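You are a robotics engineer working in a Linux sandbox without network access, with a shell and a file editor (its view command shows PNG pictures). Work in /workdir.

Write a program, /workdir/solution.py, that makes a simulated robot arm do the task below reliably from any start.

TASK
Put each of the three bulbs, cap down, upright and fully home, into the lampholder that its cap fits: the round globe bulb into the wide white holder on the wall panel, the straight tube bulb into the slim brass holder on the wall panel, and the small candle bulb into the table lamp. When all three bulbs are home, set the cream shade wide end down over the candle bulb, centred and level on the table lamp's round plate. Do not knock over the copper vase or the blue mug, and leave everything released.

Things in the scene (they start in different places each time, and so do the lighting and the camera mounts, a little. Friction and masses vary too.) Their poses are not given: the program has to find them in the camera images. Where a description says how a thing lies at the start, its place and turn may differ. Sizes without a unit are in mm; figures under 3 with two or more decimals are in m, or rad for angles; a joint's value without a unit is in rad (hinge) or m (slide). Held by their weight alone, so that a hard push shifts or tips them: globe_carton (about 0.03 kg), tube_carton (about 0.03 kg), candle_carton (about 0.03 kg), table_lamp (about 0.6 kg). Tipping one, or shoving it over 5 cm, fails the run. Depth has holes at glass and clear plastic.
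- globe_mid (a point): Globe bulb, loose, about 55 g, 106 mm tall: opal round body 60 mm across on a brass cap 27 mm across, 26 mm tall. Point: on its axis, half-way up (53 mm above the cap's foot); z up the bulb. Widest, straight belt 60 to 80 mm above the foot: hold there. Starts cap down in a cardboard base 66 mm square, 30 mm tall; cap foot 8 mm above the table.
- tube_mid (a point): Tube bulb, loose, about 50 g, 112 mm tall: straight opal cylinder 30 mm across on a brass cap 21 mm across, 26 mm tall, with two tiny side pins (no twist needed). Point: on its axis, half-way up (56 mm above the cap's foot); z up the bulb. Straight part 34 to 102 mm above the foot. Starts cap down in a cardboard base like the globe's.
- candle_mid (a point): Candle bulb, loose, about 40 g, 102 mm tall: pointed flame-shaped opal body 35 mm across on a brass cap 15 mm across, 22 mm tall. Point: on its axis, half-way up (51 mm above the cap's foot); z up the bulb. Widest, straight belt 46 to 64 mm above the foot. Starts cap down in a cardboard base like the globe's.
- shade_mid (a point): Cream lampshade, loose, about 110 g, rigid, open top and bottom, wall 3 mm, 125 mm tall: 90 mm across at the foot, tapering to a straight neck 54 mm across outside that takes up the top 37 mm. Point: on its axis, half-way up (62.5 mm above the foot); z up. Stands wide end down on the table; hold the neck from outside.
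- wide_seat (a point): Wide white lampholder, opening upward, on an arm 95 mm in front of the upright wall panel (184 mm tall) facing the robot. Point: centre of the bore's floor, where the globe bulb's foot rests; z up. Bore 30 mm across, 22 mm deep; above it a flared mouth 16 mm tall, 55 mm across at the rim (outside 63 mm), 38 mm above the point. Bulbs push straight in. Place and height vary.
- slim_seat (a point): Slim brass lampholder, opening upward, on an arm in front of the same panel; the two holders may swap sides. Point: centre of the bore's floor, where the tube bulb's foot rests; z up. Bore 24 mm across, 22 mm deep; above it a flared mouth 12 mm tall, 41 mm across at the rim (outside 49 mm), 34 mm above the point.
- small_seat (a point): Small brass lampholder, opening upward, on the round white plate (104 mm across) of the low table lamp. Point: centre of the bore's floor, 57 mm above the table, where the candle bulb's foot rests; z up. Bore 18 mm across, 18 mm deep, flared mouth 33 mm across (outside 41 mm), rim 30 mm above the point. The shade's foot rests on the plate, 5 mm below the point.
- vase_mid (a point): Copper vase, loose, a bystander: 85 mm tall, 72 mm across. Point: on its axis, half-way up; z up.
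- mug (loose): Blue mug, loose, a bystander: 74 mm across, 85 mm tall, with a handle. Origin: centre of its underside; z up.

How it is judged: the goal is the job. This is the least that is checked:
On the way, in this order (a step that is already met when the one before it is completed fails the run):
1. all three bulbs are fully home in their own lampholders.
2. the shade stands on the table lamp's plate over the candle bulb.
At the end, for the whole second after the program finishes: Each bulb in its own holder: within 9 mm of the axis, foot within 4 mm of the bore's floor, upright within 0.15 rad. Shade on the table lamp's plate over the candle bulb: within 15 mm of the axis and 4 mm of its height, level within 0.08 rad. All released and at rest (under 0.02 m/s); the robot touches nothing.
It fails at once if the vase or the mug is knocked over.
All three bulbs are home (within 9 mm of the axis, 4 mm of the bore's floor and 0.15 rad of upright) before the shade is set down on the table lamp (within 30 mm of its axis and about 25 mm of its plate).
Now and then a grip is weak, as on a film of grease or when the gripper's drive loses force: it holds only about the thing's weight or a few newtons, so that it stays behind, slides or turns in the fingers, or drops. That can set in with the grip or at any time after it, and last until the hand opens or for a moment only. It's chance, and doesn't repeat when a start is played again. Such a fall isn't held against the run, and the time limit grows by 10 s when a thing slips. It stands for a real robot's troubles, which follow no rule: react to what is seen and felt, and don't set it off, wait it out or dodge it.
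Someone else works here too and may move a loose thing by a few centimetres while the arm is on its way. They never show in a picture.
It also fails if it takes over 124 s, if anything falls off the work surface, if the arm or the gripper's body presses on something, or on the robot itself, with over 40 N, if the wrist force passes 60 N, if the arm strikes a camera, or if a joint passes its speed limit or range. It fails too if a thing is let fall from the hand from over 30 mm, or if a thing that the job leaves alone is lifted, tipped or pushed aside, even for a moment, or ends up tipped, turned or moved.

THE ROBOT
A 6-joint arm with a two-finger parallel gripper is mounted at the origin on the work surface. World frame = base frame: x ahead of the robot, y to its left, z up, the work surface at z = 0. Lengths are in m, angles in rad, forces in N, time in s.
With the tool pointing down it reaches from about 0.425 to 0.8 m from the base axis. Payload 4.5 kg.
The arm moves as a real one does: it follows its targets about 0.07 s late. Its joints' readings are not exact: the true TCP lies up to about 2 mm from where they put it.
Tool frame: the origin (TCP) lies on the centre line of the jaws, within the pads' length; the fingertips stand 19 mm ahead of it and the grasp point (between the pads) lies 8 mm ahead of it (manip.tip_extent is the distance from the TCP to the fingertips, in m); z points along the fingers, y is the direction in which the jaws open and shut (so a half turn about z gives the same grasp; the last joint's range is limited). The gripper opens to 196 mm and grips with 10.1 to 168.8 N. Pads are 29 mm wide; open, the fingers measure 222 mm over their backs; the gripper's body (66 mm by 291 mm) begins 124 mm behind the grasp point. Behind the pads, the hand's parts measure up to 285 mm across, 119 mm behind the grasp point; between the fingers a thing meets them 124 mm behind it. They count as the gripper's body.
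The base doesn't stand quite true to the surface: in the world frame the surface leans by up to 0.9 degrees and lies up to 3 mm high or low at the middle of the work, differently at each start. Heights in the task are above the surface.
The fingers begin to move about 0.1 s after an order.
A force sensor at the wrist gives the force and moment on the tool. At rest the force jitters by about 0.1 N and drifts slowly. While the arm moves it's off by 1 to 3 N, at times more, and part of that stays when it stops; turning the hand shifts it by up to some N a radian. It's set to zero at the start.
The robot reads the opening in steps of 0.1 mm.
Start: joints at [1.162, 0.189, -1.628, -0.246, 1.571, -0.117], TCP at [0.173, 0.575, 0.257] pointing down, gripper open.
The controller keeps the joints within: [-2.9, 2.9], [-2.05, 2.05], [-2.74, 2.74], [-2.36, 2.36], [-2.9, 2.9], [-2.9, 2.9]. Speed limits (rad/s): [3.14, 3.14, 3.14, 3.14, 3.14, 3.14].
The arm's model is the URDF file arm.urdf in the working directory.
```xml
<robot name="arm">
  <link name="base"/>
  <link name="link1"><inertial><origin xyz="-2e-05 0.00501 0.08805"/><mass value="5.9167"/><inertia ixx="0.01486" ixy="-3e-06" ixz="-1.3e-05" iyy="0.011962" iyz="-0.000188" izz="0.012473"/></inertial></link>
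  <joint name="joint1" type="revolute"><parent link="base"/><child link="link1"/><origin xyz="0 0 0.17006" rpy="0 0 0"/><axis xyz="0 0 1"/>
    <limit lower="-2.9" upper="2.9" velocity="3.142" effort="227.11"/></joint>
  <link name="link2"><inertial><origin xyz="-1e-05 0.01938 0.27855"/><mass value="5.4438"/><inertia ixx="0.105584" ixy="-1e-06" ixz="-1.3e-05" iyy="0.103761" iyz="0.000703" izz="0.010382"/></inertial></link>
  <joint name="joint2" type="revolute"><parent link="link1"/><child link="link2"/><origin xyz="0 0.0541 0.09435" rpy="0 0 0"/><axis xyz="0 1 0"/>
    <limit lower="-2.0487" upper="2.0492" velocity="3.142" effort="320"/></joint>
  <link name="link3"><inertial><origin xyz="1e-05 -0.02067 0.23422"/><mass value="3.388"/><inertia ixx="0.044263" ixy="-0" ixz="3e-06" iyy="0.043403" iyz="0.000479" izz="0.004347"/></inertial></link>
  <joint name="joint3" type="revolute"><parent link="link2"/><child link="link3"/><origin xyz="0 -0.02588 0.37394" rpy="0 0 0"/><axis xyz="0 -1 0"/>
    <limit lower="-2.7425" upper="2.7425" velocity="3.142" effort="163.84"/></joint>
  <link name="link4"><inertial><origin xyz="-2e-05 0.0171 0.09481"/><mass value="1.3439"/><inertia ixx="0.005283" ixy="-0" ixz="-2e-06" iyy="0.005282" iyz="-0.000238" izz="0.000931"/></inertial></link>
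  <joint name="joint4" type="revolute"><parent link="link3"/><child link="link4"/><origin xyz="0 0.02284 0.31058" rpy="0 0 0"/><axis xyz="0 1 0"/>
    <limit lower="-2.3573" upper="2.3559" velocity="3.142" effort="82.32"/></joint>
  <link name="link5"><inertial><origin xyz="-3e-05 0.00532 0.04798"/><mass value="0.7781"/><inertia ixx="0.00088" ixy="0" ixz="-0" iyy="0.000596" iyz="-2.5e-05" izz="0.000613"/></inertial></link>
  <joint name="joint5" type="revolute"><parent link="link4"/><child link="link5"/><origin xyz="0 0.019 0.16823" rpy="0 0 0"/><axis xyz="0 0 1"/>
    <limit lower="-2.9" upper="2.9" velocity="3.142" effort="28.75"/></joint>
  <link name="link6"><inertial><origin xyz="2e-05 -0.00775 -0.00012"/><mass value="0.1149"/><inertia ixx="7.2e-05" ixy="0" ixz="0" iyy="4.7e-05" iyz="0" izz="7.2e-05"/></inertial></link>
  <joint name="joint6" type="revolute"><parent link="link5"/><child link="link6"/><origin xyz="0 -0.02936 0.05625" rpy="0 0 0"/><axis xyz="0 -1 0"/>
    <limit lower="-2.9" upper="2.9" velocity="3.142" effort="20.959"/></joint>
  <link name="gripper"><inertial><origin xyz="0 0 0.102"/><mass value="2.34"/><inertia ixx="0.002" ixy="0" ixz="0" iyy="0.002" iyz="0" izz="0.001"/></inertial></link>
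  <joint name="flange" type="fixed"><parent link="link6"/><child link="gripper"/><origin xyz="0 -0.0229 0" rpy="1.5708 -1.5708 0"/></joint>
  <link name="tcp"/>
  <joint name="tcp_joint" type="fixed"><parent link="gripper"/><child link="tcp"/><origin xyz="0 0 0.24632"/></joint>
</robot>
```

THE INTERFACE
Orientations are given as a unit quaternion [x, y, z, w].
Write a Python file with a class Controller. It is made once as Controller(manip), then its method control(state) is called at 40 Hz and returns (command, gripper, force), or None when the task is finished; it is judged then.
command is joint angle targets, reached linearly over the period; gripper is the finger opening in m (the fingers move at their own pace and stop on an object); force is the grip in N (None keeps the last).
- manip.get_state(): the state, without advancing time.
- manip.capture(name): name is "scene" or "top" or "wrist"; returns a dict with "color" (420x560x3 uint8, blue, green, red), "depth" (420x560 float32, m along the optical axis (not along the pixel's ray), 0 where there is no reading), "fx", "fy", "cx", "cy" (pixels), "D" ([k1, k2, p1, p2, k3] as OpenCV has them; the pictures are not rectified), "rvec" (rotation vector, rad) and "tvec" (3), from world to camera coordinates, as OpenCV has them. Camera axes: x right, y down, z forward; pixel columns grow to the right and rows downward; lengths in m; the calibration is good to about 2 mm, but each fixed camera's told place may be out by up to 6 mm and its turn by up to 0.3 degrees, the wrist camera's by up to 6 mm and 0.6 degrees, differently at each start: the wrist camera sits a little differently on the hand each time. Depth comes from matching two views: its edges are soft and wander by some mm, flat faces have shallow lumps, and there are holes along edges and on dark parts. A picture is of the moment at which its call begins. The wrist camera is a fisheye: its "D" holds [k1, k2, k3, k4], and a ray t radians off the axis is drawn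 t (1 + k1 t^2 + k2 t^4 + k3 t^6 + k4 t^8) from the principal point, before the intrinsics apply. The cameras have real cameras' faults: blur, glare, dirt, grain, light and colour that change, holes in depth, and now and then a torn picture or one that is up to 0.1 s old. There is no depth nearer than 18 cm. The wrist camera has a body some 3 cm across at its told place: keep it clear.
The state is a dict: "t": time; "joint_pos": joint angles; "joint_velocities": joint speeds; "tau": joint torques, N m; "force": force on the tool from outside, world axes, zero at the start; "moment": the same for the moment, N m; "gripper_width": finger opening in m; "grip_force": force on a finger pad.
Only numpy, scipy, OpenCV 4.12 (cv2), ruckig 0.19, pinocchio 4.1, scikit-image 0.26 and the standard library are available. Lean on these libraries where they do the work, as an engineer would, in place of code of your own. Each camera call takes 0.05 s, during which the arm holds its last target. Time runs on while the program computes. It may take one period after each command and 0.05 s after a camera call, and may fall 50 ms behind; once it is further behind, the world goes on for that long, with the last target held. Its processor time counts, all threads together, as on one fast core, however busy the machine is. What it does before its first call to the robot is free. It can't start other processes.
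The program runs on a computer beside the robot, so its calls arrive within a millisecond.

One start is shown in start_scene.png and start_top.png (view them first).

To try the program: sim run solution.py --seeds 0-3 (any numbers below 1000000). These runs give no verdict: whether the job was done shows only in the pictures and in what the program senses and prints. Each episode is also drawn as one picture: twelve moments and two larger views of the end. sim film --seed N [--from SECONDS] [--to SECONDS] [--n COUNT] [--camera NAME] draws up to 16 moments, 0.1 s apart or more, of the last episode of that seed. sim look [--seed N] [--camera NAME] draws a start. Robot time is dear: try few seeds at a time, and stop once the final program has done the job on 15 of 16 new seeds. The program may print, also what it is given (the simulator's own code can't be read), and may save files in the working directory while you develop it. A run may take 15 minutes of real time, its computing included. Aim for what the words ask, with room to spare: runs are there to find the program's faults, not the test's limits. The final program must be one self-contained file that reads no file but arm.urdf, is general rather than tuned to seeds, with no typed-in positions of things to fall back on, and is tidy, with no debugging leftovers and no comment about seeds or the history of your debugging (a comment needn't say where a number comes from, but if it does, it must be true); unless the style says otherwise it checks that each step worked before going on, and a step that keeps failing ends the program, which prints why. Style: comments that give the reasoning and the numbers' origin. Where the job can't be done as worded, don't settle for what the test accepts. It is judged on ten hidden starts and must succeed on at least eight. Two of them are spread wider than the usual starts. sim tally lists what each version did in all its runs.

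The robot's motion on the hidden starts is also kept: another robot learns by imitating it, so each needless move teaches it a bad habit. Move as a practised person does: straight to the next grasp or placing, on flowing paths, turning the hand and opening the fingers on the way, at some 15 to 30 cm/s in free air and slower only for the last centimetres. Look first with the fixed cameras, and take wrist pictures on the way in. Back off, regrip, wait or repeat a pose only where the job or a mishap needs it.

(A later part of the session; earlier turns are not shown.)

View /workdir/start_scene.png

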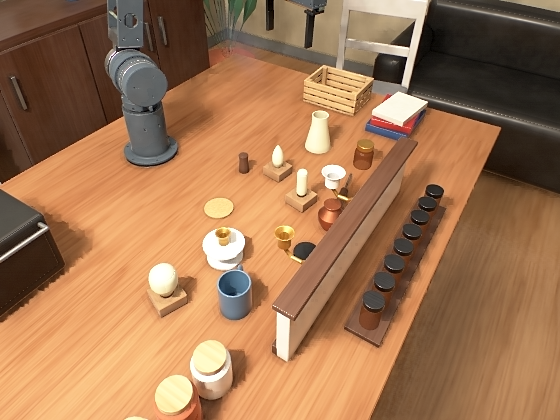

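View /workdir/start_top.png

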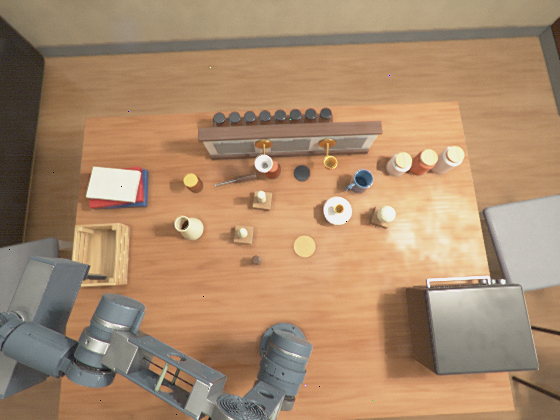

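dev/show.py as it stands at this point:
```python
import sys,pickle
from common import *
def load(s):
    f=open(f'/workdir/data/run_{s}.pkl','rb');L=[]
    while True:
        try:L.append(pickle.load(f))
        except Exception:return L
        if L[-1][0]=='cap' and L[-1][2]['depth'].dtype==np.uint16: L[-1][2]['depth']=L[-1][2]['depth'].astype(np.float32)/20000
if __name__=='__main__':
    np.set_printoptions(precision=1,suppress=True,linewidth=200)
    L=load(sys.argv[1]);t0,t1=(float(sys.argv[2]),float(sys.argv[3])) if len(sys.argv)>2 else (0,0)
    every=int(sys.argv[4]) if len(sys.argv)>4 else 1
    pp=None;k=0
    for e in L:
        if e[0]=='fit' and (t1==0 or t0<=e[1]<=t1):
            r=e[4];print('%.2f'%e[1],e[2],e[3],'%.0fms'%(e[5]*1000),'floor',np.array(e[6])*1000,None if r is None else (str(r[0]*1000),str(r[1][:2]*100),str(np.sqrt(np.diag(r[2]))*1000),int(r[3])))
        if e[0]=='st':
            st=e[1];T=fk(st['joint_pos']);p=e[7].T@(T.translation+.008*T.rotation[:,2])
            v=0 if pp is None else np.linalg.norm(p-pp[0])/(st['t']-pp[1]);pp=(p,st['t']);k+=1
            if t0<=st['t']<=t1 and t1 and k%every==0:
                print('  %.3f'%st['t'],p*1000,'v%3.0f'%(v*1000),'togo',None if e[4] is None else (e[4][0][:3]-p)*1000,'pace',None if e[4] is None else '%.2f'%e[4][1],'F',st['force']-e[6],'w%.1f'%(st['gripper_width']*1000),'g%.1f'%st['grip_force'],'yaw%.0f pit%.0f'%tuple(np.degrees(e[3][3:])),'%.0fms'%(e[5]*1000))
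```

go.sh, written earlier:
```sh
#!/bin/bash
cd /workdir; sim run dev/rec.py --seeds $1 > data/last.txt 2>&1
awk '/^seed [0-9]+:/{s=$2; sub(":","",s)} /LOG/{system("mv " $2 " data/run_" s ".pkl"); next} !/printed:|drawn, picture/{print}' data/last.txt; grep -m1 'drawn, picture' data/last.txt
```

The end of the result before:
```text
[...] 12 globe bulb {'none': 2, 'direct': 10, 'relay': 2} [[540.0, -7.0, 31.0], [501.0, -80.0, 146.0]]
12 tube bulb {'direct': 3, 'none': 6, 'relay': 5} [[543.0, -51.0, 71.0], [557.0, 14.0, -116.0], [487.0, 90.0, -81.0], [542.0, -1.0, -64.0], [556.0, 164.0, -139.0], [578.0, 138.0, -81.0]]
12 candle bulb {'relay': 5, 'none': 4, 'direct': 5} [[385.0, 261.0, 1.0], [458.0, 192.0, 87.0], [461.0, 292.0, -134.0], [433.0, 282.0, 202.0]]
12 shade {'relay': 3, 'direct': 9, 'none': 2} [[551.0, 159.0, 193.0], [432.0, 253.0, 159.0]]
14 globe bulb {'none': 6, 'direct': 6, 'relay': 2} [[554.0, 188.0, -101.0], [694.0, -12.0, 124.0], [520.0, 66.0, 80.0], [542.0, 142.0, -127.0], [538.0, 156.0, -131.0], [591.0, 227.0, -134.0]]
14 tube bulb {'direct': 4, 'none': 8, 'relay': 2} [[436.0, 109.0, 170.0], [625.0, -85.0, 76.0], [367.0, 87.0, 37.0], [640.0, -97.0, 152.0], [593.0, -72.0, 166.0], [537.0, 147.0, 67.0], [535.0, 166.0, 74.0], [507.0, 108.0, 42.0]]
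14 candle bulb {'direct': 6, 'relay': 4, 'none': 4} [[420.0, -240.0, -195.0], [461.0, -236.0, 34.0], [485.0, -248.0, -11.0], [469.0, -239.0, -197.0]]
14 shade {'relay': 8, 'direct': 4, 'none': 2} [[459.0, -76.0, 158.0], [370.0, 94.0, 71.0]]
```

```bash
cd /workdir && cp data/run_12.pkl data/run_n12.pkl; echo '{"thing":"shade","dist":0.09}' > dev/inj.json; dev/go.sh 12 inj;  mv data/run_12.pkl data/run_e12.pkl; mv data/run_n12.pkl data/run_12.pkl;  echo '{"thing":"candle","dist":0.1}' > dev/inj.json; dev/go.sh 7 inj
```

```text
seed 12: ran (55.87 s, 1.19 s of it while the program computed)
  peaks (forces smoothed over 0.04 s; joint_speed as a share of its limit): {'wrist_N': 9.6, 'joint_speed': 0.65}
    INJECT 24.5167 [ 0.457 -0.057  0.214  0.     0.   ]
    25.3 s, shade: it has slipped out of the fingers
    31.4 s, shade: the fingers closed to 60 mm
    35.2 s, shade: the fingers closed to 60 mm
    39.0 s, shade: the fingers closed to 59 mm
    43.0 s, shade: the grip is weak
    Done: three bulbs home and the shade on the lamp.
1 run
seed 12 drawn, picture: /workdir/pics/film_30_12.png
seed 7: ran (46.67 s, 0.54 s of it while the program computed)
  peaks (forces smoothed over 0.04 s; joint_speed as a share of its limit): {'wrist_N': 12.85, 'joint_speed': 0.66}
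    INJECT 4.5833 [0.418 0.096 0.183 0.    0.   ]
    5.3 s, candle bulb: it has slipped out of the fingers
    12.1 s, candle bulb: it had to be laid down for a better grasp
    15.7 s, candle bulb: the grip is weak
    Done: three bulbs home and the shade on the lamp.
1 run
seed 7 drawn, picture: /workdir/pics/film_31_7.png
```

View /workdir/pics/film_30_12.png

View /workdir/pics/film_31_7.png

```bash
cd /workdir/dev; python3 show.py e12 25 56 12 | cut -c1-190; python3 show.py 7 14.5 17.5 3 | cut -c1-190
```

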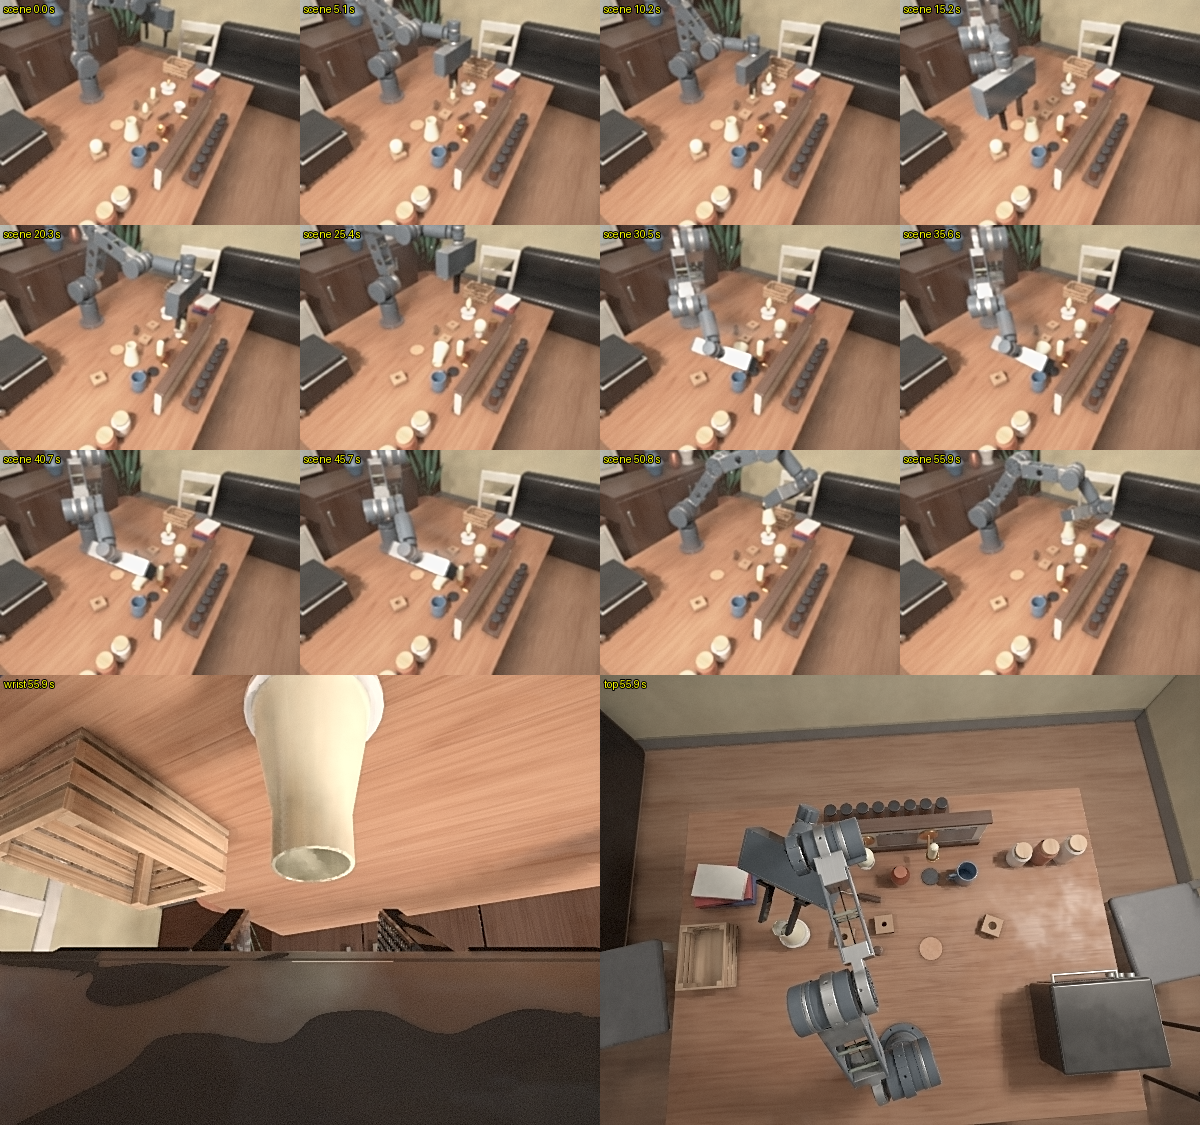

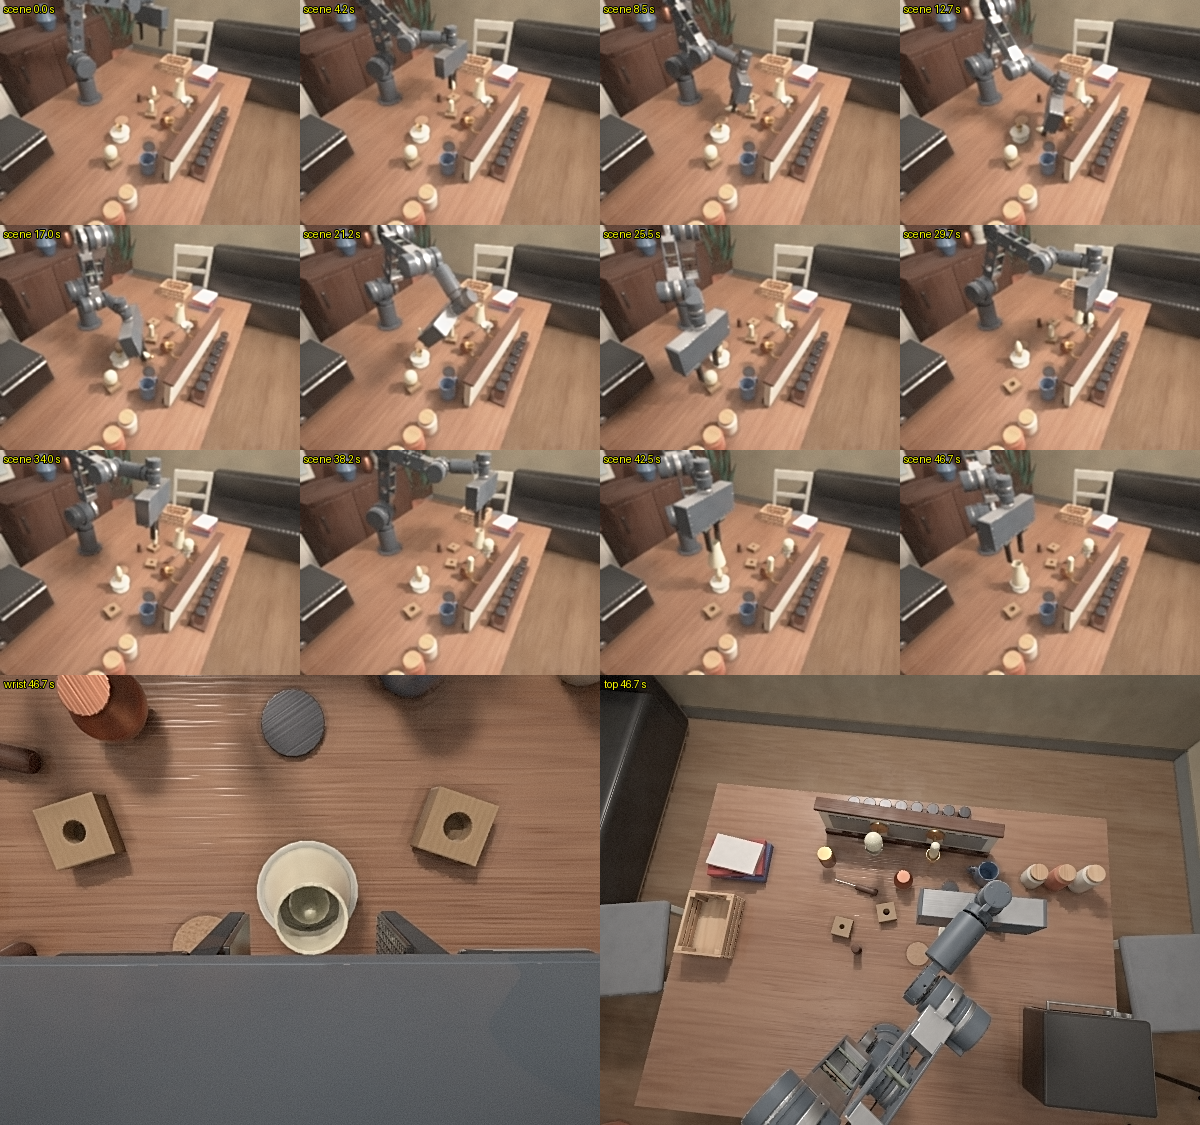

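```text
25.04 check_grip ['shade'] 0ms floor [0.2] None
25.04 track ['table lamp'] 12ms floor [0.2] ('[423.5 361.3  56.9]', '[-0. -0.]', '[0.5 0.4 0.3]', 913)
25.14 check_grip ['shade'] 0ms floor [0.2] None
25.14 track ['table lamp'] 20ms floor [0.2] ('[424.2 361.2  56.9]', '[0. 0.]', '[0.5 0.4 0.3]', 1079)
25.24 check_grip ['shade'] 0ms floor [0.3] None
25.24 track ['table lamp'] 8ms floor [0.3] ('[424.7 360.7  57. ]', '[0. 0.]', '[0.4 0.4 0.3]', 1033)
  25.367 [443.1 133.6 305.2] v260 togo [ -17.9  226.9 -124.2] pace 0.33 F [ 2.4  1.  -0.7] w1.0 g0.0 yaw0 pit0 0ms
  25.667 [442.1 150.5 308.9] v  2 togo None pace None F [0.  0.6 0.9] w19.2 g0.0 yaw0 pit0 0ms
25.89 anyhow ['[ 0.49  -0.107  0.057]', 945] 0ms floor [0.2] ('[463.3 -55.2  44.6]', '[ 38.4 -91.1]', '[0.4 0.6 0.4]', 1036)
  26.067 [442.3 150.6 308.8] v  1 togo None pace None F [-0.   0.5  0.8] w77.8 g0.0 yaw0 pit0 0ms
26.19 anyhow ['[ 0.49  -0.102  0.058]', 974] 0ms floor [0.3] ('[466.2 -54.   44.3]', '[ 37.6 -91.4]', '[0.4 0.6 0.4]', 1060)
  26.592 [442.3 150.4 308.6] v 12 togo [  63.4 -300.3 -279.7] pace 0.87 F [0.2 0.7 1.6] w77.9 g0.0 yaw1 pit-0 0ms
  26.892 [447.2 128.  305.2] v139 togo [  58.6 -278.  -276.3] pace 0.87 F [1.6 0.1 2.4] w77.9 g0.0 yaw12 pit-5 0ms
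  27.192 [457.4  79.2 294.8] v180 togo [  48.3 -229.2 -265.8] pace 0.87 F [-2.2 -0.3  2.3] w77.9 g0.0 yaw28 pit-11 0ms
  27.492 [468.1  28.2 277.7] v184 togo [  37.7 -178.2 -248.8] pace 0.87 F [-1.2  0.1  1.4] w77.9 g0.0 yaw45 pit-18 1ms
  27.792 [478.6 -22.6 252.9] v197 togo [  27.1 -127.4 -224. ] pace 0.87 F [-1.2 -0.7  0.5] w77.9 g0.0 yaw62 pit-24 1ms
27.99 fit_near ['shade'] 4ms floor [0.7] None
  28.142 [491.4 -81.7 216.3] v221 togo [  14.3  -68.3 -187.3] pace 0.87 F [ 1.3 -0.1  1.9] w77.9 g0.0 yaw81 pit-32 1ms
28.42 fit_near ['shade'] 8ms floor [0.2] ('[464.6 -55.4  45.1]', '[ 38.  -91.6]', '[1.5 3.7 1.5]', 541)
  28.492 [ 502.5 -135.7  170.7] v183 togo [   2.   -15.9 -138.5] pace 0.87 F [-3.1 -1.6 -3.3] w77.9 g0.0 yaw96 pit-38 0ms
28.79 fit_near ['shade'] 8ms floor [-0.1] ('[465.7 -58.1  44.3]', '[ 38.5 -91.3]', '[0.9 2.  0.9]', 1078)
  28.792 [ 504.7 -151.4  144.1] v 81 togo [   1.5   -2.6 -113.9] pace 0.87 F [ 0.7 -0.8  2.2] w77.9 g0.0 yaw98 pit-39 43ms
  29.142 [ 506.  -153.8  112. ] v 75 togo [  0.1  -0.2 -81.8] pace 0.03 F [-0.3 -0.9 -0.6] w77.9 g0.0 yaw98 pit-39 0ms
  29.442 [ 506.3 -154.1  108.7] v 11 togo [ -0.2   0.2 -78.5] pace 0.50 F [-0.3 -1.3  1.7] w87.3 g0.0 yaw98 pit-39 0ms
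  29.742 [ 506.  -154.    88.3] v 89 togo [  0.1   0.  -58.1] pace 0.87 F [ 0.2 -0.9  0.2] w88.1 g0.0 yaw98 pit-39 0ms
  30.042 [ 506.  -154.1   62.3] v 85 togo [  0.1   0.1 -32.1] pace 0.87 F [ 0.7 -0.1 -0.2] w88.1 g0.0 yaw98 pit-39 0ms
  30.342 [ 506.  -154.1   42.4] v 45 togo [  0.2   0.2 -12.2] pace 0.87 F [ 0.2 -1.9 -0.2] w88.1 g0.0 yaw98 pit-39 0ms
  30.642 [ 506.1 -154.2   34.4] v 20 togo [ 0.1  0.3 -4.2] pace 0.87 F [-0.3 -1.2  0.2] w88.1 g0.0 yaw98 pit-39 0ms
  30.942 [ 506.1 -154.1   30.5] v  6 togo [ 0.1  0.1 -0.3] pace 0.87 F [-0.4 -0.7  0.1] w88.1 g0.0 yaw98 pit-39 0ms
  31.242 [ 506.2 -154.    30.3] v  0 togo None pace None F [-0.1 -0.7  0.4] w83.1 g0.0 yaw98 pit-39 0ms
  31.542 [ 506.2 -153.9   30.2] v  0 togo None pace None F [-0.2 -0.6  0.3] w65.1 g0.0 yaw98 pit-39 0ms
31.57 anyhow ['[ 0.489 -0.112  0.064]', 3683] 0ms floor [-0.3] ('[473.1 -54.4  43.9]', '[ 29.  -94.6]', '[0.5 1.3 0.5]', 3674)
31.93 anyhow ['[ 0.489 -0.11   0.064]', 3516] 0ms floor [-0.3] ('[474.7 -54.   43.6]', '[ 28.5 -94.8]', '[0.6 1.3 0.5]', 3512)
  32.275 [ 506.2 -153.9   30.2] v  0 togo [-1.5  0.4 -1.8] pace 1.00 F [-0.1 -0.9  0.5] w77.9 g0.0 yaw98 pit-39 0ms
32.52 fit_near ['shade'] 8ms floor [-0.3] ('[474.3 -53.2  44.1]', '[ 28.5 -94.8]', '[0.6 1.3 0.5]', 3120)
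  32.625 [ 506.  -153.6   60.9] v159 togo [ -1.8   0.9 -32.2] pace 1.00 F [ 0.2 -1.  -5.3] w77.9 g0.0 yaw98 pit-39 0ms
32.92 fit_near ['shade'] 12ms floor [-0.1] ('[473.8 -51.4  44.5]', '[ 28.7 -94.8]', '[0.7 1.9 0.9]', 1282)
  32.925 [ 505.8 -152.5  134.5] v190 togo [  -1.9    1.6 -105. ] pace 1.00 F [ 1.5 -0.9  2. ] w87.9 g0.0 yaw94 pit-38 42ms
33.23 fit_near ['shade'] 8ms floor [0.] ('[473.9 -52.3  44.2]', '[ 28.9 -94.6]', '[0.8 2.  0.9]', 1273)
  33.325 [ 503.7 -150.6  134.9] v 76 togo [   0.6   -1.1 -105.9] pace 1.00 F [-0.7  0.3  2.6] w88.1 g0.0 yaw92 pit-38 0ms
  33.625 [ 504.2 -151.4  103.8] v100 togo [  0.   -0.3 -74.9] pace 1.00 F [ 0.6 -0.9 -0.8] w88.1 g0.0 yaw92 pit-38 0ms
  33.925 [ 504.2 -151.6   73.6] v101 togo [  0.   -0.1 -44.7] pace 1.00 F [ 0.3 -1.6  1. ] w88.1 g0.0 yaw92 pit-38 0ms
  34.225 [ 504.1 -151.6   46. ] v 71 togo [  0.1  -0.1 -17.1] pace 1.00 F [ 1.1 -0.9  0.6] w88.1 g0.0 yaw92 pit-38 0ms
  34.525 [ 504.3 -151.8   34.1] v 24 togo [-0.   0.1 -5.2] pace 1.00 F [-0.1 -1.1  0.5] w88.1 g0.0 yaw92 pit-38 0ms
  34.825 [ 504.2 -151.8   29.3] v  7 togo [ 0.   0.1 -0.3] pace 1.00 F [ 0.8 -1.3  0.3] w88.1 g0.0 yaw92 pit-38 0ms
  35.125 [ 504.2 -151.8   29. ] v  0 togo None pace None F [ 0.5 -1.3  0.4] w74.4 g0.0 yaw92 pit-38 0ms
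35.40 anyhow ['[ 0.49  -0.107  0.065]', 3741] 0ms floor [-0.3] ('[480.3 -49.9  43.6]', '[ 20.7 -96.8]', '[0.5 1.2 0.5]', 3825)
  35.583 [ 504.2 -151.8   29. ] v  0 togo None pace None F [ 0.5 -0.8  0.8] w77.8 g0.0 yaw92 pit-38 0ms
35.76 anyhow ['[ 0.491 -0.106  0.064]', 3843] 0ms floor [-0.3] ('[481.2 -49.1  43.7]', '[ 20.3 -96.9]', '[0.4 1.3 0.5]', 3912)
  36.158 [ 504.2 -151.7   29. ] v  2 togo [-1.7  0.9 -0.4] pace 1.00 F [ 1.3 -1.3  0.9] w77.9 g0.0 yaw92 pit-38 2ms
36.33 fit_near ['shade'] 20ms floor [-0.2] ('[481.2 -48.5  43.9]', '[ 20.2 -96.9]', '[0.5 1.3 0.5]', 3393)
  36.508 [ 503.3 -150.4   71.6] v252 togo [ -0.8   0.1 -42.8] pace 1.00 F [-0.7 -0.  -2.2] w77.9 g0.0 yaw92 pit-38 0ms
36.73 fit_near ['shade'] 16ms floor [0.] ('[480.8 -46.5  44.4]', '[ 20.3 -97. ]', '[0.6 2.1 0.9]', 1426)
  36.858 [ 503.5 -150.2  145.6] v 78 togo [  -1.3    1.9 -115.5] pace 1.00 F [-1.3 -1.3  1.8] w87.9 g0.0 yaw88 pit-38 0ms
37.03 fit_near ['shade'] 16ms floor [0.1] ('[480.3 -44.1  45.4]', '[ 20.8 -96.9]', '[0.6 1.9 0.8]', 1196)
  37.208 [ 501.9 -147.9  127.4] v104 togo [  0.2   2.1 -96.3] pace 1.00 F [ 0.4 -1.2 -0.2] w88.1 g0.0 yaw88 pit-38 0ms
  37.508 [ 501.7 -146.3   97.9] v100 togo [  0.4   0.5 -66.8] pace 1.00 F [ 0.6 -0.5 -0.1] w88.1 g0.0 yaw88 pit-38 0ms
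  37.808 [ 501.7 -146.3   67.9] v100 togo [  0.4   0.5 -36.8] pace 1.00 F [ 0.2 -1.8  0.6] w88.1 g0.0 yaw88 pit-38 0ms
  38.108 [ 501.8 -146.    43.6] v 54 togo [  0.3   0.1 -12.5] pace 1.00 F [ 0.1 -0.3 -0.1] w88.1 g0.0 yaw88 pit-38 0ms
  38.408 [ 502.1 -145.9   34.5] v 22 togo [-0.1  0.1 -3.4] pace 1.00 F [ 0.1 -1.   1. ] w88.1 g0.0 yaw88 pit-38 0ms
  38.708 [ 502.1 -145.8   31.2] v  2 togo [-0.   0.  -0.1] pace 1.00 F [ 0.2 -0.9  0.2] w88.1 g0.0 yaw88 pit-38 1ms
  39.008 [ 502.1 -145.9   31.1] v  1 togo None pace None F [-0.7 -1.6 -0.4] w59.2 g18.0 yaw88 pit-38 0ms
39.21 anyhow ['[ 0.495 -0.101  0.065]', 3572] 0ms floor [-0.2] ('[492.  -42.3  44.2]', '[  7.  -98.7]', '[0.4 1.3 0.5]', 3719)
  39.358 [ 502.1 -145.8   31.1] v  0 togo None pace None F [ 0.2 -0.9  0.7] w77.6 g0.0 yaw88 pit-38 0ms
39.46 anyhow ['[ 0.495 -0.1    0.065]', 3638] 0ms floor [-0.2] ('[492.5 -42.9  43.8]', '[  6.7 -98.7]', '[0.4 1.4 0.5]', 3784)
  39.817 [ 501.3 -145.1   32.4] v 36 togo [-1.8 -1.5 -3.8] pace 1.00 F [ 0.6 -1.2 -1.3] w77.9 g0.0 yaw88 pit-38 0ms
39.92 fit_near ['shade'] 24ms floor [-0.2] ('[493.4 -42.7  43.8]', '[  6.2 -98.8]', '[0.4 1.4 0.5]', 3385)
  40.167 [ 502.1 -145.3   93.8] v271 togo [ -2.2  -1.2 -65.2] pace 1.00 F [-0.2 -0.4 -1.3] w82.7 g0.0 yaw90 pit-38 1ms
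40.32 fit_near ['shade'] 16ms floor [-0.] ('[493.2 -38.2  45.4]', '[  6.7 -98.8]', '[0.4 1.9 0.8]', 1409)
  40.517 [ 501.  -145.5  148.5] v 18 togo [  -0.8    3.6 -118.1] pace 1.00 F [ 0.5 -2.2  3.3] w88.1 g0.0 yaw94 pit-38 0ms
40.62 fit_near ['shade'] 16ms floor [-0.1] ('[493.4 -34.9  46.2]', '[  6.2 -98.9]', '[0.4 2.  0.8]', 1200)
  40.867 [ 499.7 -139.9  119.5] v 94 togo [  0.2   1.1 -87.2] pace 1.00 F [ 0.2  0.2 -0.2] w88.1 g0.0 yaw94 pit-38 1ms
  41.167 [ 499.6 -138.9   90.2] v100 togo [  0.4   0.1 -57.9] pace 1.00 F [-0.  -0.3  1.1] w88.1 g0.0 yaw94 pit-38 0ms
  41.467 [ 499.7 -138.8   60.5] v 95 togo [  0.3   0.  -28.1] pace 1.00 F [-0.  -1.7  0.6] w88.1 g0.0 yaw94 pit-38 0ms
  41.767 [ 499.9 -138.8   41.1] v 36 togo [ 0.1 -0.  -8.8] pace 1.00 F [ 0.1 -0.6  0.7] w88.1 g0.0 yaw94 pit-38 0ms
  42.067 [ 500.  -138.8   34.1] v 17 togo [-0.   0.  -1.8] pace 1.00 F [-0.3 -0.8 -0.1] w88.1 g0.0 yaw94 pit-38 0ms
  42.367 [ 500.  -138.8   32.4] v  0 togo None pace None F [-0.4 -0.6  0.8] w88.1 g0.0 yaw94 pit-38 0ms
  42.667 [ 500.  -138.8   32.4] v  1 togo [-75.7 499.8 124.5] pace 0.88 F [-0.6 -0.4  0.9] w53.3 g21.5 yaw94 pit-38 0ms
  42.967 [ 499.2 -138.1   38.6] v 69 togo [-74.8 499.1 118.3] pace 0.88 F [ 0.4 -1.4 -2.2] w53.2 g21.6 yaw94 pit-38 0ms
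43.04 check_grip ['shade'] 20ms floor [-0.3] ('[ 78.8   0.1 -58. ]', '[-81.3   0. ]', '[1.2 0.3 0.7]', 3202)
43.27 check_grip ['shade'] 16ms floor [-0.2] ('[ 78.4   0.2 -57.9]', '[-81.3   0. ]', '[1.3 0.3 0.7]', 3306)
  43.367 [ 500.3 -138.8   68.4] v  2 togo [ -0.5   6.7 -25.3] pace 1.00 F [ 0.1  0.4 -1.6] w53.2 g21.6 yaw94 pit-38 1ms
  43.667 [ 499.8 -135.7   65.7] v 27 togo [ -0.    3.6 -22.6] pace 1.00 F [-0.   0.9  0.6] w53.2 g21.6 yaw94 pit-38 0ms
  43.967 [ 499.6 -132.1   49.3] v 57 togo [ 0.1 -0.  -6.2] pace 1.00 F [-0.1  0.6 -1.4] w53.2 g21.6 yaw94 pit-38 0ms
  44.267 [ 499.7 -132.2   42.3] v  4 togo [-0.   0.   0.8] pace 1.00 F [-0.1  0.6 -1.3] w53.2 g21.6 yaw94 pit-38 0ms
44.54 fit_near ['shade'] 16ms floor [-0.2] ('[493.1 -36.5  44.1]', '[  7.1 -98.7]', '[0.4 1.4 0.5]', 3251)
  44.617 [ 499.9 -132.1   42.2] v  0 togo [  0.7  -8.  -13.4] pace 1.00 F [0.  0.7 0.6] w75.7 g0.0 yaw94 pit-38 0ms
44.87 fit_near ['shade'] 16ms floor [-0.2] ('[493.3 -36.3  44. ]', '[  6.7 -98.8]', '[0.4 1.4 0.6]', 2825)
  44.967 [ 499.5 -131.7   63. ] v132 togo [  0.8  -8.2 -34. ] pace 1.00 F [ 0.7 -0.3 -5.2] w77.9 g0.0 yaw94 pit-38 0ms
45.27 fit_near ['shade'] 4ms floor [0.] ('[493.2 -32.8  44.8]', '[  7.  -98.9]', '[0.5 2.1 0.9]', 1216)
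  45.267 [ 500.7 -133.1  134.1] v199 togo [  -0.1   -3.5 -103.2] pace 1.00 F [0.3 1.5 2.8] w87.6 g0.0 yaw94 pit-38 23ms
45.57 fit_near ['shade'] 12ms floor [-0.1] ('[493.4 -33.1  44.8]', '[  6.8 -98.9]', '[0.5 2.1 0.9]', 1183)
  45.667 [ 500.4 -136.8  135.8] v 82 togo [   0.1   -0.2 -104.7] pace 1.00 F [-1.   0.2  3.6] w88.1 g0.0 yaw94 pit-38 1ms
  45.967 [ 500.5 -136.9  105.3] v100 togo [  0.1  -0.1 -74.2] pace 1.00 F [-0.  -0.4 -0.1] w88.1 g0.0 yaw94 pit-38 0ms
  46.267 [ 500.4 -137.    75.3] v100 togo [  0.1   0.  -44.2] pace 1.00 F [-0.6  0.2  1.2] w88.1 g0.0 yaw94 pit-38 0ms
  46.567 [ 500.4 -137.    47.9] v 71 togo [  0.2   0.  -16.8] pace 1.00 F [-0.8  0.8  0.2] w88.1 g0.0 yaw94 pit-38 0ms
  46.867 [ 500.6 -137.1   36.2] v 24 togo [-0.1  0.1 -5.1] pace 1.00 F [-0.   0.7  1.2] w88.1 g0.0 yaw94 pit-38 0ms
  47.167 [ 500.6 -137.    31.4] v  6 togo [-0.   0.  -0.3] pace 1.00 F [-0.2  0.6 -0.3] w88.1 g0.0 yaw94 pit-38 0ms
  47.467 [ 500.6 -137.    31.1] v  0 togo None pace None F [-0.1  1.1  0.3] w74.4 g0.0 yaw94 pit-38 0ms
  47.767 [ 500.5 -136.9   31.1] v  5 togo [-76.1 498.  125.8] pace 0.88 F [ 1.  -0.   0.2] w52.9 g21.7 yaw94 pit-38 0ms
48.02 check_grip ['shade'] 16ms floor [-0.3] ('[ 86.6  -0.1 -52.1]', '[-86.7   0. ]', '[1.3 0.3 0.6]', 3678)
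48.02 track ['table lamp'] 0ms floor [-0.3] None
  48.117 [ 500.3 -137.    57.2] v117 togo [-74.1 497.   95.7] pace 0.88 F [ 0.9  0.8 -3.9] w52.9 g21.7 yaw94 pit-38 0ms
  48.417 [ 501.6 -136.1  114.5] v214 togo [-75.4 496.1  38.4] pace 0.88 F [ 1.4 -0.9 -0.6] w52.9 g21.7 yaw92 pit-37 0ms
  48.717 [ 497.6 -104.4  164.7] v208 togo [-71.4 464.4 -11.8] pace 0.88 F [ 0.9 -0.9  0.9] w52.9 g21.7 yaw82 pit-28 0ms
  49.017 [488.6 -47.3 194.7] v216 togo [-62.4 407.3 -41.8] pace 0.88 F [-0.7  2.7 -1.9] w52.9 g21.7 yaw67 pit-17 0ms
  49.317 [479.6  10.3 220.6] v210 togo [-53.4 349.7 -67.7] pace 0.88 F [-0.4 -0.6 -0.2] w52.9 g21.7 yaw53 pit-6 0ms
  49.617 [470.9  67.7 244.9] v207 togo [-44.7 292.3 -91.9] pace 0.88 F [-1.6 -0.6  1. ] w52.9 g21.7 yaw39 pit5 0ms
  49.917 [462.3 125.  265. ] v195 togo [ -36.   235.1 -112.1] pace 0.88 F [-1.   1.8  0.6] w52.9 g21.7 yaw24 pit17 0ms
  50.217 [453.6 182.1 281.9] v200 togo [ -27.4  177.9 -129. ] pace 0.88 F [-0.3  0.9 -2.5] w52.9 g21.7 yaw10 pit28 0ms
50.44 check_grip ['shade'] 16ms floor [-0.8] ('[ 85.5   0.  -51.8]', '[-86.5   0. ]', '[1.3 0.3 0.6]', 3472)
50.44 track ['table lamp'] 16ms floor [-0.8] ('[427.6 361.9  56.9]', '[ 0. -0.]', '[0.4 0.4 0.3]', 1381)
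  50.567 [443.7 248.  297.1] v198 togo [ -15.7  112.5 -144.5] pace 0.88 F [3.1 0.6 3.1] w52.9 g21.7 yaw-7 pit41 0ms
50.87 check_grip ['shade'] 12ms floor [-1.2] ('[ 86.8   0.2 -52. ]', '[-86.8   0. ]', '[1.3 0.4 0.6]', 3639)
50.87 track ['table lamp'] 16ms floor [-1.2] ('[427.9 359.7  56.7]', '[0. 0.]', '[0.4 0.4 0.3]', 1268)
  50.867 [435.5 307.3 306.5] v197 togo [  -6.7   52.5 -154.5] pace 0.88 F [4.4 0.5 1.1] w52.9 g21.7 yaw-23 pit54 57ms
  51.217 [428.9 355.  302.1] v 88 togo [  -0.1    4.8 -150.1] pace 0.88 F [-0.8  2.9 -0. ] w52.9 g21.7 yaw-30 pit59 0ms
51.24 check_grip ['shade'] 16ms floor [-2.1] ('[ 86.    0.1 -51.9]', '[-86.5   0. ]', '[1.3 0.4 0.6]', 3536)
51.24 track ['table lamp'] 20ms floor [-2.1] ('[428.5 358.9  56.7]', '[0. 0.]', '[0.4 0.4 0.4]', 457)
  51.567 [428.1 360.  270.8] v 97 togo [   0.6   -0.1 -119.3] pace 0.88 F [-0.  -0.3  0.3] w52.9 g21.7 yaw-30 pit59 0ms
  51.867 [428.2 360.1 241.8] v 97 togo [  0.6  -0.2 -90.3] pace 0.88 F [-0.  -0.9 -0.9] w52.9 g21.7 yaw-30 pit59 0ms
  52.167 [428.3 360.2 213.2] v 90 togo [  0.5  -0.3 -61.8] pace 0.88 F [ 0.7 -0.2 -0.9] w52.9 g21.7 yaw-30 pit59 0ms
  52.467 [428.6 359.9 186.6] v 77 togo [  0.2  -0.  -35.1] pace 0.88 F [ 0.7 -0.5 -0.5] w52.9 g21.7 yaw-30 pit59 0ms
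  52.767 [428.7 359.9 168.5] v 52 togo [ -0.   0. -17.] pace 0.88 F [ 0.6 -0.1  0.1] w52.9 g21.7 yaw-30 pit59 0ms
  53.067 [428.7 359.9 156.3] v 27 togo [ 0.   0.  -4.9] pace 0.88 F [ 1.  -0.1 -0.7] w52.9 g21.7 yaw-30 pit59 0ms
  53.367 [428.8 359.9 151.2] v 14 togo [-0.  -0.   0.2] pace 0.88 F [-0.1 -0.8  0.1] w52.9 g21.7 yaw-30 pit59 0ms
53.62 confirm ['shade'] 8ms floor [-2.1] ('[428.4 360.6  51.3]', '[-0.5 -0.3]', '[0.4 0.4 1.7]', 1976)
  53.717 [428.8 360.1 150.8] v  1 togo [-0.1 -0.2 70.1] pace 1.00 F [ 0.1  0.1 -0.4] w76.6 g0.0 yaw-30 pit59 0ms
  54.017 [428.4 359.7 162.2] v106 togo [ 0.3  0.2 58.8] pace 1.00 F [-0.  -0.4 -1.6] w77.9 g0.0 yaw-30 pit59 1ms
  54.317 [429.2 359.4 206.5] v127 togo [-0.5  0.4 14.5] pace 1.00 F [-0.1 -1.1  0.6] w77.9 g0.0 yaw-30 pit59 1ms
  14.517 [ 510.4 -104.2   31.4] v 50 togo [ -0.3   0.9 -12.2] pace 1.00 F [-1.2 -0.1  0.4] w69.0 g0.0 yaw28 pit-16 0ms
  14.592 [ 510.3 -104.    28.3] v 37 togo [-0.3  0.6 -9.1] pace 1.00 F [-0.3 -0.   0.5] w69.0 g0.0 yaw28 pit-16 0ms
  14.667 [ 510.3 -103.8   25.9] v 29 togo [-0.2  0.4 -6.8] pace 1.00 F [-1.1 -0.   0.7] w69.0 g0.0 yaw28 pit-16 0ms
  14.742 [ 510.2 -103.6   24. ] v 25 togo [-0.2  0.3 -4.8] pace 1.00 F [-1.2 -0.5  1. ] w69.0 g0.0 yaw28 pit-16 0ms
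  14.817 [ 510.2 -103.5   22.3] v 22 togo [-0.2  0.2 -3.1] pace 1.00 F [-0.5 -0.2  1.5] w69.0 g0.0 yaw28 pit-16 1ms
  14.892 [ 510.1 -103.4   20.9] v 17 togo [-0.1  0.1 -1.7] pace 1.00 F [-0.7 -0.6  1.6] w69.0 g0.0 yaw28 pit-16 0ms
  14.967 [ 510.1 -103.4   19.9] v 11 togo [-0.1  0.  -0.8] pace 1.00 F [-0.6 -0.8  1.4] w69.0 g0.0 yaw28 pit-16 0ms
  15.042 [ 510.1 -103.3   19.4] v  5 togo [-0.  -0.  -0.3] pace 1.00 F [-0.7 -0.7  1.3] w69.0 g0.0 yaw28 pit-16 1ms
  15.117 [ 510.1 -103.3   19.2] v  1 togo None pace None F [-0.5 -0.5  1.3] w69.0 g0.0 yaw28 pit-16 0ms
  15.192 [ 510.1 -103.3   19.2] v  0 togo None pace None F [-0.7 -0.3  1.3] w69.0 g0.0 yaw28 pit-16 0ms
  15.267 [ 510.1 -103.3   19.2] v  0 togo None pace None F [-0.7 -0.7  1.2] w64.2 g0.0 yaw28 pit-16 0ms
  15.342 [ 510.1 -103.3   19.2] v  0 togo None pace None F [-0.5 -0.6  1.2] w50.2 g0.0 yaw28 pit-16 0ms
  15.417 [ 510.1 -103.3   19.2] v  0 togo [-99.  -94.8  92.9] pace 0.84 F [-1.1 -1.9  1.5] w34.3 g15.7 yaw28 pit-16 40ms
  15.492 [ 510.1 -103.3   19.2] v  0 togo [-99.  -94.8  92.9] pace 0.84 F [-0.6 -0.4  1.6] w34.3 g22.0 yaw28 pit-16 0ms
  15.567 [ 510.1 -103.3   19.2] v  1 togo [-98.9 -94.8  92.9] pace 0.84 F [-0.8 -0.6  1.1] w34.3 g22.0 yaw28 pit-16 0ms
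  15.642 [ 509.8 -103.1   19.9] v 15 togo [-98.7 -95.   92.3] pace 0.84 F [-0.7 -1.1  0.3] w34.4 g6.9 yaw28 pit-16 0ms
  15.717 [ 509.4 -102.9   22. ] v 35 togo [-98.3 -95.2  90.1] pace 0.16 F [-0.1 -0.6  0.4] w34.6 g3.2 yaw28 pit-16 0ms
  15.792 [ 509.5 -102.9   24.3] v 25 togo None pace None F [ 0.1 -0.4  1.8] w34.6 g3.1 yaw28 pit-16 0ms
15.84 check_grip ['candle bulb'] 4ms floor [0.4] ('[ 42.7   0.4 -31.3]', '[-82.8   0. ]', '[1.4 0.5 1.1]', 268)
  15.917 [ 509.7 -103.    25.1] v  2 togo [ 0.4 -0.5 -5.9] pace 1.00 F [-0.3  0.5 -0.1] w34.6 g3.1 yaw28 pit-16 1ms
  15.992 [ 509.8 -103.1   25.1] v  2 togo [ 0.3 -0.5 -5.9] pace 1.00 F [-0.5  0.7  0.2] w34.6 g3.1 yaw28 pit-16 0ms
  16.067 [ 509.9 -103.1   25.1] v  1 togo [ 0.2 -0.4 -5.9] pace 1.00 F [-0.6  0.5  0.3] w34.6 g3.1 yaw28 pit-16 0ms
  16.142 [ 510.1 -103.2   24.8] v  9 togo [ 0.  -0.3 -5.5] pace 1.00 F [-0.6  0.7  0.5] w34.6 g3.1 yaw28 pit-16 0ms
  16.217 [ 510.3 -103.3   23.7] v 17 togo [-0.2 -0.2 -4.5] pace 1.00 F [-0.4  0.3 -0.4] w34.6 g3.1 yaw28 pit-16 0ms
  16.292 [ 510.4 -103.4   22.2] v 21 togo [-0.3 -0.1 -3. ] pace 1.00 F [-0.3  0.4 -0.5] w34.6 g3.1 yaw28 pit-16 0ms
  16.367 [ 510.5 -103.5   20.7] v 19 togo [-0.4 -0.  -1.5] pace 1.00 F [-0.6  0.  -0.1] w34.6 g3.1 yaw28 pit-16 0ms
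  16.442 [ 510.5 -103.5   19.5] v 14 togo [-0.4  0.  -0.3] pace 1.00 F [0.  0.  0.3] w34.6 g3.1 yaw28 pit-16 0ms
  16.517 [ 510.5 -103.6   18.8] v  7 togo [-0.4  0.   0.4] pace 1.00 F [-0.2  0.2  0.6] w34.6 g3.1 yaw28 pit-16 0ms
  16.592 [ 510.5 -103.5   18.5] v  3 togo None pace None F [-0.2  0.2  0.5] w34.6 g3.1 yaw28 pit-16 0ms
  16.667 [ 510.4 -103.5   18.4] v  1 togo None pace None F [-0.1  0.2  0.4] w34.6 g3.1 yaw28 pit-16 0ms
  16.742 [ 510.3 -103.5   18.4] v  2 togo None pace None F [-0.2  0.2  0.2] w36.1 g0.0 yaw28 pit-16 0ms
16.82 fit_near ['candle bulb'] 8ms floor [0.5] ('[557.8 -79.1   4.9]', '[-86.3 -44. ]', '[0.5 0.4 0.4]', 774)
  16.817 [ 510.3 -103.4   18.3] v  1 togo [0.1 0.2 0.7] pace 1.00 F [-0.   0.3  0.3] w48.3 g0.0 yaw28 pit-16 115ms
  16.942 [ 510.1 -103.4   18.2] v  2 togo [0.3 0.1 0.8] pace 1.00 F [-0.4  0.1 -0.1] w58.3 g0.0 yaw28 pit-16 0ms
17.02 fit_near ['candle bulb'] 8ms floor [0.4] ('[557.7 -79.4   5.2]', '[-86.6 -43.7]', '[0.5 0.4 0.4]', 792)
  17.017 [ 509.9 -103.3   18.8] v 16 togo [ 0.2 -0.1  0.2] pace 1.00 F [ 0.7 -0.3 -1.5] w58.9 g0.0 yaw28 pit-16 40ms
  17.142 [ 509.  -103.1   25.3] v 89 togo [ 1.1 -0.4 -6.3] pace 1.00 F [-0.4  0.2 -1.6] w59.0 g0.0 yaw28 pit-16 0ms
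  17.217 [ 508.7 -103.2   35.5] v155 togo [  1.4  -0.3 -16.4] pace 1.00 F [ 1.  -0.9 -0.4] w59.0 g0.0 yaw28 pit-16 0ms
  17.292 [ 508.7 -103.2   49.8] v208 togo [  1.3  -0.2 -30.8] pace 1.00 F [ 0.8 -1.   0.5] w59.0 g0.0 yaw28 pit-16 0ms
  17.367 [ 509.1 -103.4   66.8] v230 togo [  1.   -0.  -47.7] pace 1.00 F [ 0.9 -0.6  2.1] w59.0 g0.0 yaw27 pit-16 0ms
17.42 fit_near ['candle bulb'] 8ms floor [0.5] ('[557.4 -78.8   4.3]', '[-85.8 -44.1]', '[0.6 0.4 0.4]', 553)
  17.492 [ 510.  -104.1   91. ] v178 togo [  0.1   1.  -71.8] pace 1.00 F [ 0.7 -0.8  1.8] w59.0 g0.0 yaw27 pit-16 0ms
```

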